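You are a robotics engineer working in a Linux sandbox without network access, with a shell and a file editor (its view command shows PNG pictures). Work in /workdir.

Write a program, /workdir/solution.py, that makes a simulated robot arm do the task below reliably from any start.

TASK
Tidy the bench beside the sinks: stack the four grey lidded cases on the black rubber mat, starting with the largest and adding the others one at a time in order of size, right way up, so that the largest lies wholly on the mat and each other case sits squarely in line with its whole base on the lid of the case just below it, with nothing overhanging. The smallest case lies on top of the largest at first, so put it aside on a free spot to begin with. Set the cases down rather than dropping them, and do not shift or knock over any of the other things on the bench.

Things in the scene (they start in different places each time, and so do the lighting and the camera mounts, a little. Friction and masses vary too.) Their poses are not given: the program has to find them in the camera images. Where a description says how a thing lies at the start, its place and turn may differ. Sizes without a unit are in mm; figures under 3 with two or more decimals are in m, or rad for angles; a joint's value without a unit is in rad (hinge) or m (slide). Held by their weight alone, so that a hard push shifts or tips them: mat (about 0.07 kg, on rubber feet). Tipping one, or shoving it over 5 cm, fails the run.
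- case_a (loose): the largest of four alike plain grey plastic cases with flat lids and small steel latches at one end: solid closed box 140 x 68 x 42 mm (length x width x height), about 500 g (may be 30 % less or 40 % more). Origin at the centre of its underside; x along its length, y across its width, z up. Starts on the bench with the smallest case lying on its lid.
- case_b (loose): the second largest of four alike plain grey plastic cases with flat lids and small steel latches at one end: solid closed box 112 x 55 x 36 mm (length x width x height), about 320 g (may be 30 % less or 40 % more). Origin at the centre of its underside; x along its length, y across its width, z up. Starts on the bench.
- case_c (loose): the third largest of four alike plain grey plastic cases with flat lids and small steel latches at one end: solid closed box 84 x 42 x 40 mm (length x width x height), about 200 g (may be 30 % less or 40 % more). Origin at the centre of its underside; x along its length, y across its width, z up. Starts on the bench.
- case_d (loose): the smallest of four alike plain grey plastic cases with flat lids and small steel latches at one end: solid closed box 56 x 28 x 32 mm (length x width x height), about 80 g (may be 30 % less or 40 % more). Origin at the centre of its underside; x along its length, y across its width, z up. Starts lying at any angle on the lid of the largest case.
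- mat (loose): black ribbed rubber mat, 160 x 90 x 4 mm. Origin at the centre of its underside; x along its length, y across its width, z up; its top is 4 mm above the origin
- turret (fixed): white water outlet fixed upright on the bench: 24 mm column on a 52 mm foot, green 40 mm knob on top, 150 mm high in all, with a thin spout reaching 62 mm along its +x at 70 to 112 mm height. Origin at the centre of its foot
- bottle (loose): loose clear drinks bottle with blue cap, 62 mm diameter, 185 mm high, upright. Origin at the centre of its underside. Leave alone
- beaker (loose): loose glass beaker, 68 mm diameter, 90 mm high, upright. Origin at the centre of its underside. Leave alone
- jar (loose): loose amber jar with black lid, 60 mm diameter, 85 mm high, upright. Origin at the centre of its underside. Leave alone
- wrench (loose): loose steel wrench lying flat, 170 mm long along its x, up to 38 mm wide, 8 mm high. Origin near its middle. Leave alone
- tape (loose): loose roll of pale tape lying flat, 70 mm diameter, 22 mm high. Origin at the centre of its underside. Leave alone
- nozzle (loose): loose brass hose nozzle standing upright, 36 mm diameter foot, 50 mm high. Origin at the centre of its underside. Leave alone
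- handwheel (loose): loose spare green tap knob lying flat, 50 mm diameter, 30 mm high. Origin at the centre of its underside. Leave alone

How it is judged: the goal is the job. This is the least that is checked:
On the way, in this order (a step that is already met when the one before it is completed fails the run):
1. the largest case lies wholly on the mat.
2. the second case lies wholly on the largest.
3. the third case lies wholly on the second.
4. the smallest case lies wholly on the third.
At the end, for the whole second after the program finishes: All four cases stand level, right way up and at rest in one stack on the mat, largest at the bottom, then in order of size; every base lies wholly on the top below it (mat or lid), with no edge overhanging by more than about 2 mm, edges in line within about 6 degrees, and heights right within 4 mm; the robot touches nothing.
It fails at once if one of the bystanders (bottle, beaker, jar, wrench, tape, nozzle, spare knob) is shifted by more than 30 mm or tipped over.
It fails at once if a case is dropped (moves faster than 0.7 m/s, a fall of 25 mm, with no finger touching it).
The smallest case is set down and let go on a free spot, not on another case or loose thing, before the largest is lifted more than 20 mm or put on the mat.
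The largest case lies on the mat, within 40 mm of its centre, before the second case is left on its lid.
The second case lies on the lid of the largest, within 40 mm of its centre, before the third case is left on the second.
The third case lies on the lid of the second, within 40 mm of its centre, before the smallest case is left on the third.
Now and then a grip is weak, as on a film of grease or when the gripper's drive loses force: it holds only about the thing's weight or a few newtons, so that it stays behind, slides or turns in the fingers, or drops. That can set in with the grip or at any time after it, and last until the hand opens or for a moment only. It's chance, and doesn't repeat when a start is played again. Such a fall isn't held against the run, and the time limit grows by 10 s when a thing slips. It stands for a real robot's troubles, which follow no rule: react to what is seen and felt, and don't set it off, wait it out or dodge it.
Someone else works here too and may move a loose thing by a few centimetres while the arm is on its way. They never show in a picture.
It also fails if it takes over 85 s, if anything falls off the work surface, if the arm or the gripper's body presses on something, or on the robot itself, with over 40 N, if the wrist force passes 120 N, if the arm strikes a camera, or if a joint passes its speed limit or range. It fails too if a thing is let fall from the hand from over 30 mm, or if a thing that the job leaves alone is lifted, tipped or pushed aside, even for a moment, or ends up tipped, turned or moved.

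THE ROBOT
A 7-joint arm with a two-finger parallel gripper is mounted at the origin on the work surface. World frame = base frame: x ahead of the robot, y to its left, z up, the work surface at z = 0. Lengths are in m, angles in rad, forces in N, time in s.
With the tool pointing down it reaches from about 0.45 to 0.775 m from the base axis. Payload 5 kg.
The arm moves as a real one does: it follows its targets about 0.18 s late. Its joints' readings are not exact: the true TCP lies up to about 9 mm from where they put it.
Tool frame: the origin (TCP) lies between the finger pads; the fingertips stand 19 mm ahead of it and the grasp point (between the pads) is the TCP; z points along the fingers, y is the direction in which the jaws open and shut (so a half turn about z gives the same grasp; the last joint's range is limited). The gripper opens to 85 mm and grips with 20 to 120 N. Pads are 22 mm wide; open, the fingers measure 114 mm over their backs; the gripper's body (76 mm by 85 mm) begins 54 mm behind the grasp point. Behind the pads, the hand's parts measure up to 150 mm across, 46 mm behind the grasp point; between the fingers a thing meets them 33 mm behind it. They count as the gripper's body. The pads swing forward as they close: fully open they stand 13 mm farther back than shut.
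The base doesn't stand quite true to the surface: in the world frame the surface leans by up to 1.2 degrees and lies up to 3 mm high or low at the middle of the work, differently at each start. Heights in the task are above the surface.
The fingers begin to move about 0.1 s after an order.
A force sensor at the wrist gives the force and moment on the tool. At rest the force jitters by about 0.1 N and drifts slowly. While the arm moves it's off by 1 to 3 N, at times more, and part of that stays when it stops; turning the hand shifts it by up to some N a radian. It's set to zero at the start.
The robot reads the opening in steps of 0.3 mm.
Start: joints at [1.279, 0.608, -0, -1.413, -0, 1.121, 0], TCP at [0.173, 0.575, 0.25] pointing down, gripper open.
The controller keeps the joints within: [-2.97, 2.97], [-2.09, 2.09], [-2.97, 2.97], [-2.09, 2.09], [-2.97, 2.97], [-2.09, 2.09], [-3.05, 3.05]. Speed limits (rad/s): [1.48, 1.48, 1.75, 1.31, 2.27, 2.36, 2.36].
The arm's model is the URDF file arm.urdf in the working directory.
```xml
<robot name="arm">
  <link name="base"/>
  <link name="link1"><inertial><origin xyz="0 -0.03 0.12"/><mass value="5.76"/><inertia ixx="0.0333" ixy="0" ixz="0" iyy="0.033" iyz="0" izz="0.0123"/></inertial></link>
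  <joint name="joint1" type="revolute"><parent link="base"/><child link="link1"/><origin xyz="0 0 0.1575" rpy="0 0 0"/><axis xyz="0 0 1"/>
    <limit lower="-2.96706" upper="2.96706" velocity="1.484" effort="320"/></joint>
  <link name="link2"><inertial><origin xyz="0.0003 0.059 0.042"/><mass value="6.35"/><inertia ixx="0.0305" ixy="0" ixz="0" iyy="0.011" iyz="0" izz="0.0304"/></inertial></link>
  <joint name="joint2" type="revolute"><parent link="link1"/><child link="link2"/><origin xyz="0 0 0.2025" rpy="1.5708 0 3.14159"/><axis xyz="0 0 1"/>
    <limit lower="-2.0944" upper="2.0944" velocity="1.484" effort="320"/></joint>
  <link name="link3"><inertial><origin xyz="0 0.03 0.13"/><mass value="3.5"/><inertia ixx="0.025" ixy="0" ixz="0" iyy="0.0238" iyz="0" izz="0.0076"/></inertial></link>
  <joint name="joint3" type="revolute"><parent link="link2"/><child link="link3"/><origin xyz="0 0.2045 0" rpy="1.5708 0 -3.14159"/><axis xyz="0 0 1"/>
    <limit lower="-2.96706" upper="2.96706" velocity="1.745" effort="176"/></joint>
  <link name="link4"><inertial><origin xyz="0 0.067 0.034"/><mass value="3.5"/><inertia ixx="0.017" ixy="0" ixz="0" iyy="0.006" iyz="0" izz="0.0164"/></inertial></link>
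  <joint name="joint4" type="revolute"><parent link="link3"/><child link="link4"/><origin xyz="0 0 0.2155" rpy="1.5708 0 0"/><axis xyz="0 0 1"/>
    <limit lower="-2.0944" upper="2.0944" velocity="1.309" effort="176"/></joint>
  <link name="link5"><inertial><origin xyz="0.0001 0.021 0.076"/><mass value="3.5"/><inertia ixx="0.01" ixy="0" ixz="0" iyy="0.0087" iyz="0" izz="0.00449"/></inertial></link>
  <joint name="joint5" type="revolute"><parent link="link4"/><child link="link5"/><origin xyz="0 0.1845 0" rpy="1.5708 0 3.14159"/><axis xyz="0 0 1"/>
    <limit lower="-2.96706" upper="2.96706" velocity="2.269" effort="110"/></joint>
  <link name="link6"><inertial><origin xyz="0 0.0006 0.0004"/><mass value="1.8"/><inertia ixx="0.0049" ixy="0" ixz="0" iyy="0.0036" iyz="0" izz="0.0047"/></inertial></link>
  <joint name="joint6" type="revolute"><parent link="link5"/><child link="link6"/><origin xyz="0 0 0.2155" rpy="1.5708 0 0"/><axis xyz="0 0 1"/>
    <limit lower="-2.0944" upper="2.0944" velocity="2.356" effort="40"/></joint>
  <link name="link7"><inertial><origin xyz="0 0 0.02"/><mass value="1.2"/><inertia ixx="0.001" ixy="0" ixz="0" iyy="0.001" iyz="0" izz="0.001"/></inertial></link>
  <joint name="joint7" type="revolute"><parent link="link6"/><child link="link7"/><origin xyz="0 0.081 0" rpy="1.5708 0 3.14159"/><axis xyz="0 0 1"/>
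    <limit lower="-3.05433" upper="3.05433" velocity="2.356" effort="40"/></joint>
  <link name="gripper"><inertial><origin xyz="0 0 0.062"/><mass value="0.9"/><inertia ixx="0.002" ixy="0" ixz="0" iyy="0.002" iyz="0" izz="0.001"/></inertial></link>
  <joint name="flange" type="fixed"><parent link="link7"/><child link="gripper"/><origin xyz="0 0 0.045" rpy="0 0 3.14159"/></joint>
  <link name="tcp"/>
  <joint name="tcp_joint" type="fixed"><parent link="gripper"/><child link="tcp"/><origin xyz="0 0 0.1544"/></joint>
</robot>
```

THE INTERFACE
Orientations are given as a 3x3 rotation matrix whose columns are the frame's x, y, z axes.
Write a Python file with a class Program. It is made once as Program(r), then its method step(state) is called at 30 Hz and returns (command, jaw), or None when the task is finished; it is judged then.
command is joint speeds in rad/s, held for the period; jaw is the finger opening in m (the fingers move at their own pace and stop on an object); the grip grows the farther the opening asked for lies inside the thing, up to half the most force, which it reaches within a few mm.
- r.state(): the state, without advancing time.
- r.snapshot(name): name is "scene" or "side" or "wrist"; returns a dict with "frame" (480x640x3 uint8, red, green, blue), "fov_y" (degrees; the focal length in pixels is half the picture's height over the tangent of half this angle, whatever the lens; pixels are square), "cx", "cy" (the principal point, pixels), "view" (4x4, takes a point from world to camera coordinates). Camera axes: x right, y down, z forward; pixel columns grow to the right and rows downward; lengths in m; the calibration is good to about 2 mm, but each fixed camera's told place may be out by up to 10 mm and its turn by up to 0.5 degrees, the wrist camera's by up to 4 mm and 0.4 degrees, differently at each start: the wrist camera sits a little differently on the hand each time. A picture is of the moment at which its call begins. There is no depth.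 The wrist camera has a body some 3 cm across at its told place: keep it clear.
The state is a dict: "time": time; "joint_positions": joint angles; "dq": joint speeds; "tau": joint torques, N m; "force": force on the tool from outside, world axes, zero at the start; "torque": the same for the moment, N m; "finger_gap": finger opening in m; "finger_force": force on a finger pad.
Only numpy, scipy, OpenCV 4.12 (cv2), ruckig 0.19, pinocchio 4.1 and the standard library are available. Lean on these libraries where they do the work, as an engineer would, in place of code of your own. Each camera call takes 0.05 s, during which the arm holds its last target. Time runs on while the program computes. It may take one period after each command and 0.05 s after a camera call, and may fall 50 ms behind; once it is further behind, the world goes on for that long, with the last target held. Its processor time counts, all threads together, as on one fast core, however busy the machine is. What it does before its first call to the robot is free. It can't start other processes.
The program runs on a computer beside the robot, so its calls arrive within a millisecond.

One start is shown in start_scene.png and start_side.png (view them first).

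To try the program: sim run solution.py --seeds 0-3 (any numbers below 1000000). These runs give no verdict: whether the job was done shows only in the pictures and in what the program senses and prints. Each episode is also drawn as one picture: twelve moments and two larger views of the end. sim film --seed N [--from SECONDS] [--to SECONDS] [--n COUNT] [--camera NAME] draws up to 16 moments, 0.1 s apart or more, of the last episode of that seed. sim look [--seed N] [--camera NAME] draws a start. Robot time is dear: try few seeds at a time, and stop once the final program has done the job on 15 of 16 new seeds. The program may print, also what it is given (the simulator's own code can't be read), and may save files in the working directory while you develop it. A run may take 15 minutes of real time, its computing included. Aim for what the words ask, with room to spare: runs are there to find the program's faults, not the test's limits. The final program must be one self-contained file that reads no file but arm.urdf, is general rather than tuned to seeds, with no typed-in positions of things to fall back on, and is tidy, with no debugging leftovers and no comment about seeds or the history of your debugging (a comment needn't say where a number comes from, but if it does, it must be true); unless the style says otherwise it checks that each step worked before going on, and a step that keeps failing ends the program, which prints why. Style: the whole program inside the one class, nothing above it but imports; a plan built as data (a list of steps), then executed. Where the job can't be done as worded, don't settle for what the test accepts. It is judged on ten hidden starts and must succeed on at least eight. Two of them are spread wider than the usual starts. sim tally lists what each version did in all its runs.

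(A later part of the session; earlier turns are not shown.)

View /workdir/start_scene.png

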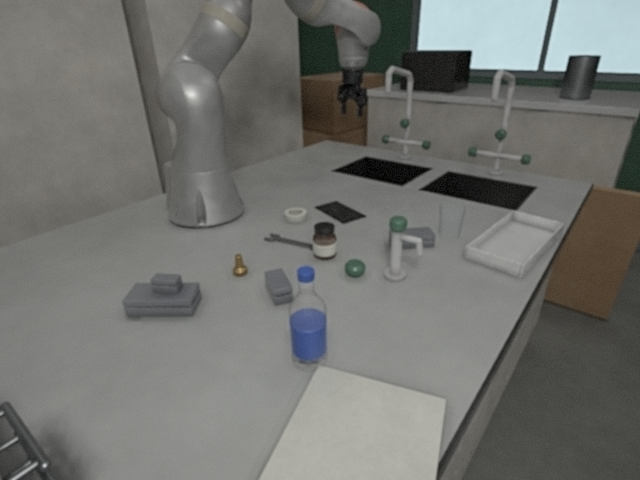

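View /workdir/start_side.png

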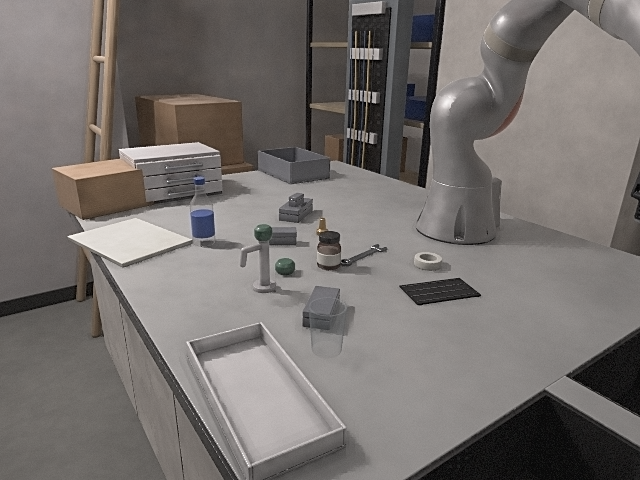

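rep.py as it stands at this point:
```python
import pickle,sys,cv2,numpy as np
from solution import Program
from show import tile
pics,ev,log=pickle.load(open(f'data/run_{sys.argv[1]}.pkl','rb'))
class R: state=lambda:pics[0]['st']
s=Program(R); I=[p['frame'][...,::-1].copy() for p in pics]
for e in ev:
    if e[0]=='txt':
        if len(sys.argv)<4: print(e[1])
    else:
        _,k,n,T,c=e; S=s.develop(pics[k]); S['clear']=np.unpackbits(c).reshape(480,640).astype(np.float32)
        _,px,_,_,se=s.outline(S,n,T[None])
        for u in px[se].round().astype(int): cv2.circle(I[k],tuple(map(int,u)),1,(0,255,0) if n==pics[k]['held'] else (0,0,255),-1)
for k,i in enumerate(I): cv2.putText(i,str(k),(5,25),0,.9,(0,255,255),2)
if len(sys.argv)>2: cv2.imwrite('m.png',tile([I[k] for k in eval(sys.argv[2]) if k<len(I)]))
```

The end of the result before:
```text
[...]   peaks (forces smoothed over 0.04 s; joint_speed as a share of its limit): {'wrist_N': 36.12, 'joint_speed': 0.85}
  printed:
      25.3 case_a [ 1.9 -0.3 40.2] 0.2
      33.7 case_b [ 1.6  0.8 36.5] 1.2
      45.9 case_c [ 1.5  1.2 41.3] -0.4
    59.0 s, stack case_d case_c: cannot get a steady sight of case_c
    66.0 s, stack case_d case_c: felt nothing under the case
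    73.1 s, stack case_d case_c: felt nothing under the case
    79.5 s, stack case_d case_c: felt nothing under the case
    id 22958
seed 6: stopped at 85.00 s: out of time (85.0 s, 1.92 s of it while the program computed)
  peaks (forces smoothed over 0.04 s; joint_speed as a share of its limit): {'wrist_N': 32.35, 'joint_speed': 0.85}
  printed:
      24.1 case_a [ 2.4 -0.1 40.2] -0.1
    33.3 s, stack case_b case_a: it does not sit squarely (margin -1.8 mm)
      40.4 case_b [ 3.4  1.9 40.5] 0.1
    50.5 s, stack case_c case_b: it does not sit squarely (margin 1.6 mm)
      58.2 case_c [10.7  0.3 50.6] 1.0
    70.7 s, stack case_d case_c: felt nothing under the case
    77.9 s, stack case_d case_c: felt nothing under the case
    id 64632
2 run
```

```bash
cd /workdir; python3 rep.py 22958 "range(15,27)" | cut -c1-150 | head -60; cp m.png m2.png; python3 rep.py 64632 "range(14,26)" | cut -c1-150 | head -64
```

View /workdir/m2.png

View /workdir/m.png

```text
4.9 #6 {'mat': array([557.5, 208.4,   7.2]), 'case_a': array([349.2, 397.4,  45.8]), 'case_b': array([484.2, -34. ,  33.3]), 'case_c': array([ 535.7, 
8.6 #7 find case_d 0.75 vis 1.00 [354.3 385.9  74.7] d [-3.2 -3.5 -1.5] 0.9
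12.1 #8    grip 0.76 [-8.2  0.1  9.9] [-0.   6.1 -0. ] gap 27.1 F 59
15.5 #8 release case_d [548.1 380.   22.4] z err -12.8 Fz 14
16.5 #9 find case_d 0.86 vis 1.00 [555.5 376.4  30.9] d [ 8.2 -0.6  8.5] -1.3
18.1 #10 find case_a 0.87 vis 1.00 [346.5 393.6  47.4] d [-1.2 -4.5  1.6] -0.1
21.4 #11    grip 0.79 [ -0.9   1.2 -19.3] [-0. -0.  0.] gap 67.4 F 68
21.4 #11 find mat 0.90 vis 0.52 [557.6 205.9   9. ] d [ 0.2 -2.5  1.8] -0.1
22.7 #12    grip 0.87 [ -0.8   1.6 -20.1] [ 0. -0. -0.] gap 67.4 F 68
22.7 #12 find mat 0.62 vis 0.21 [556.9 207.2   9.8] d [-0.7  1.3  0.7] -1.2
24.3 #12 release case_a [556.8 207.2  50. ] z err -1.8 Fz 7
25.3 #13 find case_a 0.78 vis 1.00 [558.8 206.8  50. ] d [ 2.  -0.3  0. ] 0.2
26.8 #14 find case_b 0.90 vis 1.00 [481.3 -34.9  35.1] d [-0.3 -3.1  1.8] -0.2
30.2 #15    grip 0.71 [-0.4  1.7 -9.2] [-0.  -0.  -0.1] gap 54.0 F 64
30.2 #15 find case_a 0.80 vis 0.60 [558.1 206.6  50. ] d [-0.7 -0.2  0.1] 0.4
31.4 #16    grip 0.72 [ -0.4   1.9 -10. ] [-0.  -0.  -0.1] gap 54.0 F 64
31.4 #16 find case_a 0.63 vis 0.27 [558.9 207.3  50. ] d [0.9 0.7 0. ] -1.0
32.8 #16 release case_b [558.9 207.3  86.6] z err 0.6 Fz 4
33.7 #17 find case_b 0.74 vis 1.00 [560.6 208.   86.6] d [ 1.7  0.8 -0.1] 1.2
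35.5 #18 find case_c 0.84 vis 1.00 [ 533.6 -265.1   30.4] d [-2.8 -4.5 -4.6] -0.4
40.0 #19    grip 0.72 [  0.9   1.5 -16.6] [-0. -0.  0.] gap 41.5 F 61
40.0 #19 find case_b 0.74 vis 0.74 [563.3 207.3  86.5] d [ 2.7 -0.6 -0. ] -1.1
41.1 #20    grip 0.68 [  1.2   1.4 -16. ] [-0. -0.  0.] gap 41.5 F 61
41.1 #20 find case_b 0.68 vis 0.46 [574.5 203.4  86.5] d [11.4 -3.3  0. ] 0.4
41.6 #21    grip 0.64 [  1.3   2.9 -16.3] [-0.  0.  0.] gap 41.5 F 61
41.6 #21 find case_b 0.63 vis 0.16 [554.5 206.4  86.5] d [-20.1   2.1   0. ] -0.8
42.6 #22    grip 0.71 [ -0.    2.1 -16.8] [ 0.  -1.9  0. ] gap 41.5 F 61
42.6 #22 find case_b 0.66 vis 0.50 [573.3 203.3  86.5] d [18.9 -2.  -0. ] 1.0
43.6 #23    grip 0.77 [  0.5   2.6 -18.4] [-0.  -1.9  0.1] gap 41.5 F 61
43.6 #23 find case_b 0.59 vis 0.32 [576.8 204.9  86.5] d [ 3.5  1.8 -0. ] 0.2
45.0 #23 release case_c [576.9 204.9 127.9] z err 1.3 Fz 9
45.9 #24 find case_c 0.73 vis 1.00 [578.4 206.1 127.8] d [ 1.5  1.2 -0.1] -0.4
48.3 #25 find case_d 0.86 vis 1.00 [555.9 379.   34.7] d [ 0.6 -2.6  3.8] 0.4
51.7 #26    grip 0.85 [-0.9  1.5 -0.4] [ 0.  0. -0.] gap 27.1 F 59
51.7 #26 find case_c 0.65 vis 1.00 [573.3 209.9 127.8] d [ 5.3 -3.6 -0. ] 0.9
53.0 #27    grip 0.67 [1.4 1.9 3.6] [  0.  -14.6  -0. ] gap 27.1 F 59
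53.0 #27 find case_c 0.64 vis 0.74 [529.  210.1 127.8] d [44.2  1.2  0. ] 0.4
54.5 #28    grip 0.78 [2.1 2.  4.1] [  0.  -17.5  -0. ] gap 27.1 F 59
54.5 #28 find case_c 0.61 vis 0.79 [501.  218.4 127.8] d [28.2 -7.6  0. ] -1.0
55.6 #29    grip 0.75 [0.1 2.3 3.8] [-0.   5.4 -0. ] gap 27.1 F 59
55.6 #29 find case_c 0.59 vis 0.73 [490.6 221.8 127.8] d [10.5 -3.  -0. ] 0.2
56.7 #30    grip 0.76 [1.4 2.1 3.9] [-0.  -2.2 -0. ] gap 27.1 F 59
56.7 #30 find case_c 0.58 vis 0.29 [502.4 222.4 127.8] d [-11.7  -1.1  -0. ] 0.8
57.5 #31    grip 0.76 [-11.3   1.6  16.1] [-0.  18.6 -0. ] gap 27.1 F 59
57.5 #31 find case_c 0.55 vis 0.16 [553.4 208.8 127.8] d [-51.3  12.3   0. ] -0.0
59.0 #32    grip 0.72 [-13.5   3.2  15.2] [-0.  18.6 -0. ] gap 27.1 F 59
59.0 #32 find case_c 0.60 vis 0.48 [533.6 218.4 127.8] d [20. -9. -0.] -0.4
60.1 #33    grip 0.70 [-13.4   2.7  15.1] [-0.  18.6 -0. ] gap 27.1 F 59
60.1 #33 find case_c 0.60 vis 0.52 [572.6 210.3 127.8] d [-39.3   6.7   0. ] 2.1
61.0 #34    grip 0.69 [-13.4   1.5  15. ] [-0.  18.6 -0. ] gap 27.1 F 59
61.0 #34 find case_c 0.58 vis 0.57 [538.1 218.1 127.8] d [34.5 -7.9 -0. ] -2.4
62.0 #35    grip 0.72 [-13.3   1.5  14.9] [-0.  18.6 -0. ] gap 27.1 F 59
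62.0 #35 find case_c 0.61 vis 0.36 [528.8 220.4 127.8] d [ 9.3 -2.  -0. ] -0.7
62.5 #36    grip 0.73 [-13.4   1.5  14.8] [-0.  18.6 -0. ] gap 27.1 F 59
62.5 #36 find case_c 0.61 vis 0.31 [526.6 221.6 127.8] d [ 2.2 -1.1 -0. ] 0.6
67.2 #37    grip 0.75 [-13.3   1.6  14.7] [-0.  18.6 -0. ] gap 27.1 F 59
67.2 #37 find case_c 0.63 vis 0.49 [572.3 209.6 127.8] d [-46.1  10.2  -0. ] 0.2
68.0 #38    grip 0.71 [-13.2   1.2  14.6] [-0.  18.6 -0. ] gap 27.1 F 59
68.0 #38 find case_c 0.58 vis 0.57 [538.2 218.6 127.8] d [34.4 -7.7  0. ] -0.5
69.0 #39    grip 0.69 [-13.    1.3  14.6] [-0.  18.6 -0. ] gap 27.1 F 59
4.9 #6 {'mat': array([689.1, -76.2,   9.8]), 'case_a': array([494.3, 305.6,  44.9]), 'case_b': array([ 425.4, -273.3,   35.8]), 'case_c': array([540.4
8.4 #7 find case_d 0.80 vis 1.00 [515.1 292.7  75.5] d [-3.4 -1.1 -0.5] -0.6
12.0 #8    grip 0.82 [-0.7  0.7 -3.1] [ 0. -0. -0.] gap 27.1 F 59
13.7 #8 release case_d [336.  456.   36.4] z err 3.6 Fz 28
14.6 #9 find case_d 0.83 vis 1.00 [336.8 455.8  34.7] d [-0.5 -0.6 -1.8] -0.2
16.0 #10 find case_a 0.91 vis 1.00 [497.4 305.4  47.7] d [-3.  -1.1  2.8] -0.0
20.0 #11    grip 0.88 [  0.4   2.  -21.8] [ 0.  -0.   0.1] gap 67.1 F 68
20.0 #11 find mat 0.91 vis 0.51 [688.3 -76.4   9.8] d [-0.8 -0.3  0.1] 0.0
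21.5 #12    grip 0.90 [  0.4   2.  -21.7] [ 0.  -0.   0.1] gap 67.1 F 68
21.5 #12 find mat 0.83 vis 0.20 [686.5 -76.8  10.9] d [-1.7 -0.7  1.1] 0.2
23.1 #12 release case_a [686.5 -76.8  50.8] z err -2.1 Fz 8
24.1 #13 find case_a 0.90 vis 1.00 [688.9 -77.3  51.1] d [ 2.5 -0.   0.3] -0.1
26.1 #14 find case_b 0.91 vis 1.00 [ 427.  -276.9   38.8] d [-1.6 -3.6  3. ] -0.7
29.7 #15    grip 0.73 [  0.4   2.  -13.8] [0. 0. 0.] gap 54.0 F 64
29.7 #15 find case_a 0.84 vis 0.65 [690.7 -77.1  51.1] d [1.7 0.5 0.1] 0.1
31.2 #16    grip 0.71 [  0.9   3.2 -17.5] [0. 0. 0.] gap 54.0 F 64
31.2 #16 find case_a 0.71 vis 0.25 [688.5 -76.6  51.2] d [-2.3  0.1  0. ] -0.3
32.3 #16 release case_b [688.5 -76.6  90.3] z err 3.1 Fz 12
33.3 #17 find case_b 0.66 vis 1.00 [704.3 -77.9  90.3] d [15.8  1.7  0.1] 0.0
34.1 #18 find case_b 0.63 vis 1.00 [689.8 -75.6  90.3] d [-14.6  -0.4  -0. ] 0.0
37.0 #19    grip 0.67 [-0.9  1.9 -7.6] [0. 0. 0.] gap 54.0 F 64
37.0 #19 find case_a 0.85 vis 0.65 [690.1 -76.9  51.3] d [1.7 0.  0.1] 0.1
38.5 #20    grip 0.71 [  0.    3.6 -12.2] [ 0.  -0.   0.1] gap 54.0 F 64
38.5 #20 find case_a 0.63 vis 0.25 [688.5 -76.5  51.3] d [-1.6  0.1  0. ] 0.1
39.5 #20 release case_b [688.5 -76.6  91.7] z err 4.5 Fz 9
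40.4 #21 find case_b 0.68 vis 1.00 [692.2 -75.3  91.7] d [ 3.4  2.  -0. ] 0.1
42.0 #22 find case_c 0.88 vis 1.00 [538.2 151.6  40.6] d [-3.1 -0.3  1.4] -0.1
45.4 #23    grip 0.74 [  1.5   1.9 -17.9] [-0.  -0.   0.1] gap 41.5 F 61
45.4 #23 find case_b 0.79 vis 0.76 [689.  -74.7  91.7] d [-3.3 -0.1 -0. ] -0.2
46.6 #24    grip 0.66 [  0.8   1.7 -17.6] [-0. -0. -0.] gap 41.5 F 61
46.6 #24 find case_b 0.73 vis 0.49 [703.3 -81.8  91.7] d [15.4 -4.3 -0. ] 0.3
48.2 #25    grip 0.85 [  2.6   1.7 -22.1] [-0.   8.4 -0. ] gap 41.5 F 61
48.2 #25 find case_b 0.61 vis 0.34 [705.6 -82.2  91.7] d [ 2.3  0.  -0. ] -1.1
49.6 #25 release case_c [705.6 -82.2 136.1] z err 4.3 Fz 6
50.5 #26 find case_c 0.56 vis 1.00 [718.2 -80.8 136.1] d [12.1  3.8  0. ] 0.7
51.5 #27 find case_c 0.56 vis 1.00 [705.4 -78.4 136. ] d [-13.1   0.1  -0. ] 0.1
54.2 #28    grip 0.74 [ 5.1  1.9 -8.6] [-0. 13. -0.] gap 40.9 F 61
54.2 #28 find case_b 0.68 vis 0.75 [699.  -75.3  91.7] d [-7.9  5.4  0. ] 0.8
55.6 #29    grip 0.74 [ 4.6  1.8 -8.4] [-0.  13.  -0.1] gap 40.9 F 61
55.6 #29 find case_b 0.70 vis 0.36 [701.5 -85.6  91.7] d [ 4.4 -9.7 -0. ] 0.1
56.1 #30    grip 0.76 [  5.    2.4 -10.4] [-0.  13.  -0.1] gap 40.9 F 61
56.1 #30 find case_b 0.69 vis 0.26 [689.2 -85.8  91.7] d [-12.   -2.4  -0. ] -0.3
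56.6 #31    grip 0.81 [  5.4   2.3 -11.7] [-0.  13.  -0.2] gap 40.9 F 61
56.6 #31 find case_b 0.66 vis 0.22 [681.7 -85.1  91.7] d [-7.6 -0.7 -0. ] -0.4
57.2 #31 release case_c [684.8 -85.4 142.3] z err 10.6 Fz 32
58.2 #32 find case_c 0.64 vis 1.00 [692.2 -86.9 142.3] d [ 7.6 -0.1 -0. ] 0.9
60.1 #33 find case_d 0.84 vis 1.00 [336.9 455.9  33.5] d [ 0.1 -0.1 -1.2] 0.2
64.6 #34    grip 0.71 [ 0.5  1.5 -5.7] [ 0. -0.  0.] gap 27.1 F 59
64.6 #34 find case_c 0.71 vis 1.00 [696.6 -91.4 142.3] d [ 5.1 -3.6 -0. ] -0.7
65.7 #35    grip 0.74 [-6.7  1.8  0.2] [ 0.  21.3  0. ] gap 27.1 F 59
65.7 #35 find case_c 0.59 vis 0.69 [719.4 -92.9 142.3] d [22.7  2.8 -0. ] -0.0
67.1 #36    grip 0.79 [-7.6  2.2 -0.2] [ 0.  21.3  0. ] gap 27.1 F 59
67.1 #36 find case_c 0.60 vis 0.23 [712.5 -91.  142.3] d [-7.1  0.5  0. ] 0.7
71.9 #37    grip 0.87 [-7.5  0.4 -0.4] [-0.  21.3 -0. ] gap 27.1 F 59
71.9 #37 find case_c 0.60 vis 0.67 [691.4 -87.4 142.3] d [-21.4  -0.1  -0. ] -0.3
72.8 #38    grip 0.82 [-7.5  0.4 -0.5] [-0.  21.3 -0. ] gap 27.1 F 59
72.8 #38 find case_c 0.67 vis 0.21 [680.1 -79.9 142.3] d [-12.5   5.3   0. ] -0.9
73.4 #39    grip 0.83 [-7.5  0.4 -0.6] [-0.  21.3 -0. ] gap 27.1 F 59
73.4 #39 find case_c 0.62 vis 0.45 [702.1 -87.9 142.3] d [23.1 -3.6  0. ] 0.9
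74.4 #40    grip 0.81 [-7.4  0.4 -0.7] [-0.  21.3 -0. ] gap 27.1 F 59
74.4 #40 find case_c 0.64 vis 0.32 [708.  -89.7 142.3] d [ 6.2 -0.7 -0. ] -0.3
79.2 #41    grip 0.83 [-7.2  0.3 -0.9] [-0.  21.3 -0. ] gap 27.1 F 59
79.2 #41 find case_c 0.61 vis 0.69 [690.3 -87.2 142.3] d [-17.9  -0.8  -0. ] 0.1
80.1 #42    grip 0.80 [-7.3  0.5 -1. ] [-0.  21.3 -0.1] gap 27.1 F 59
```

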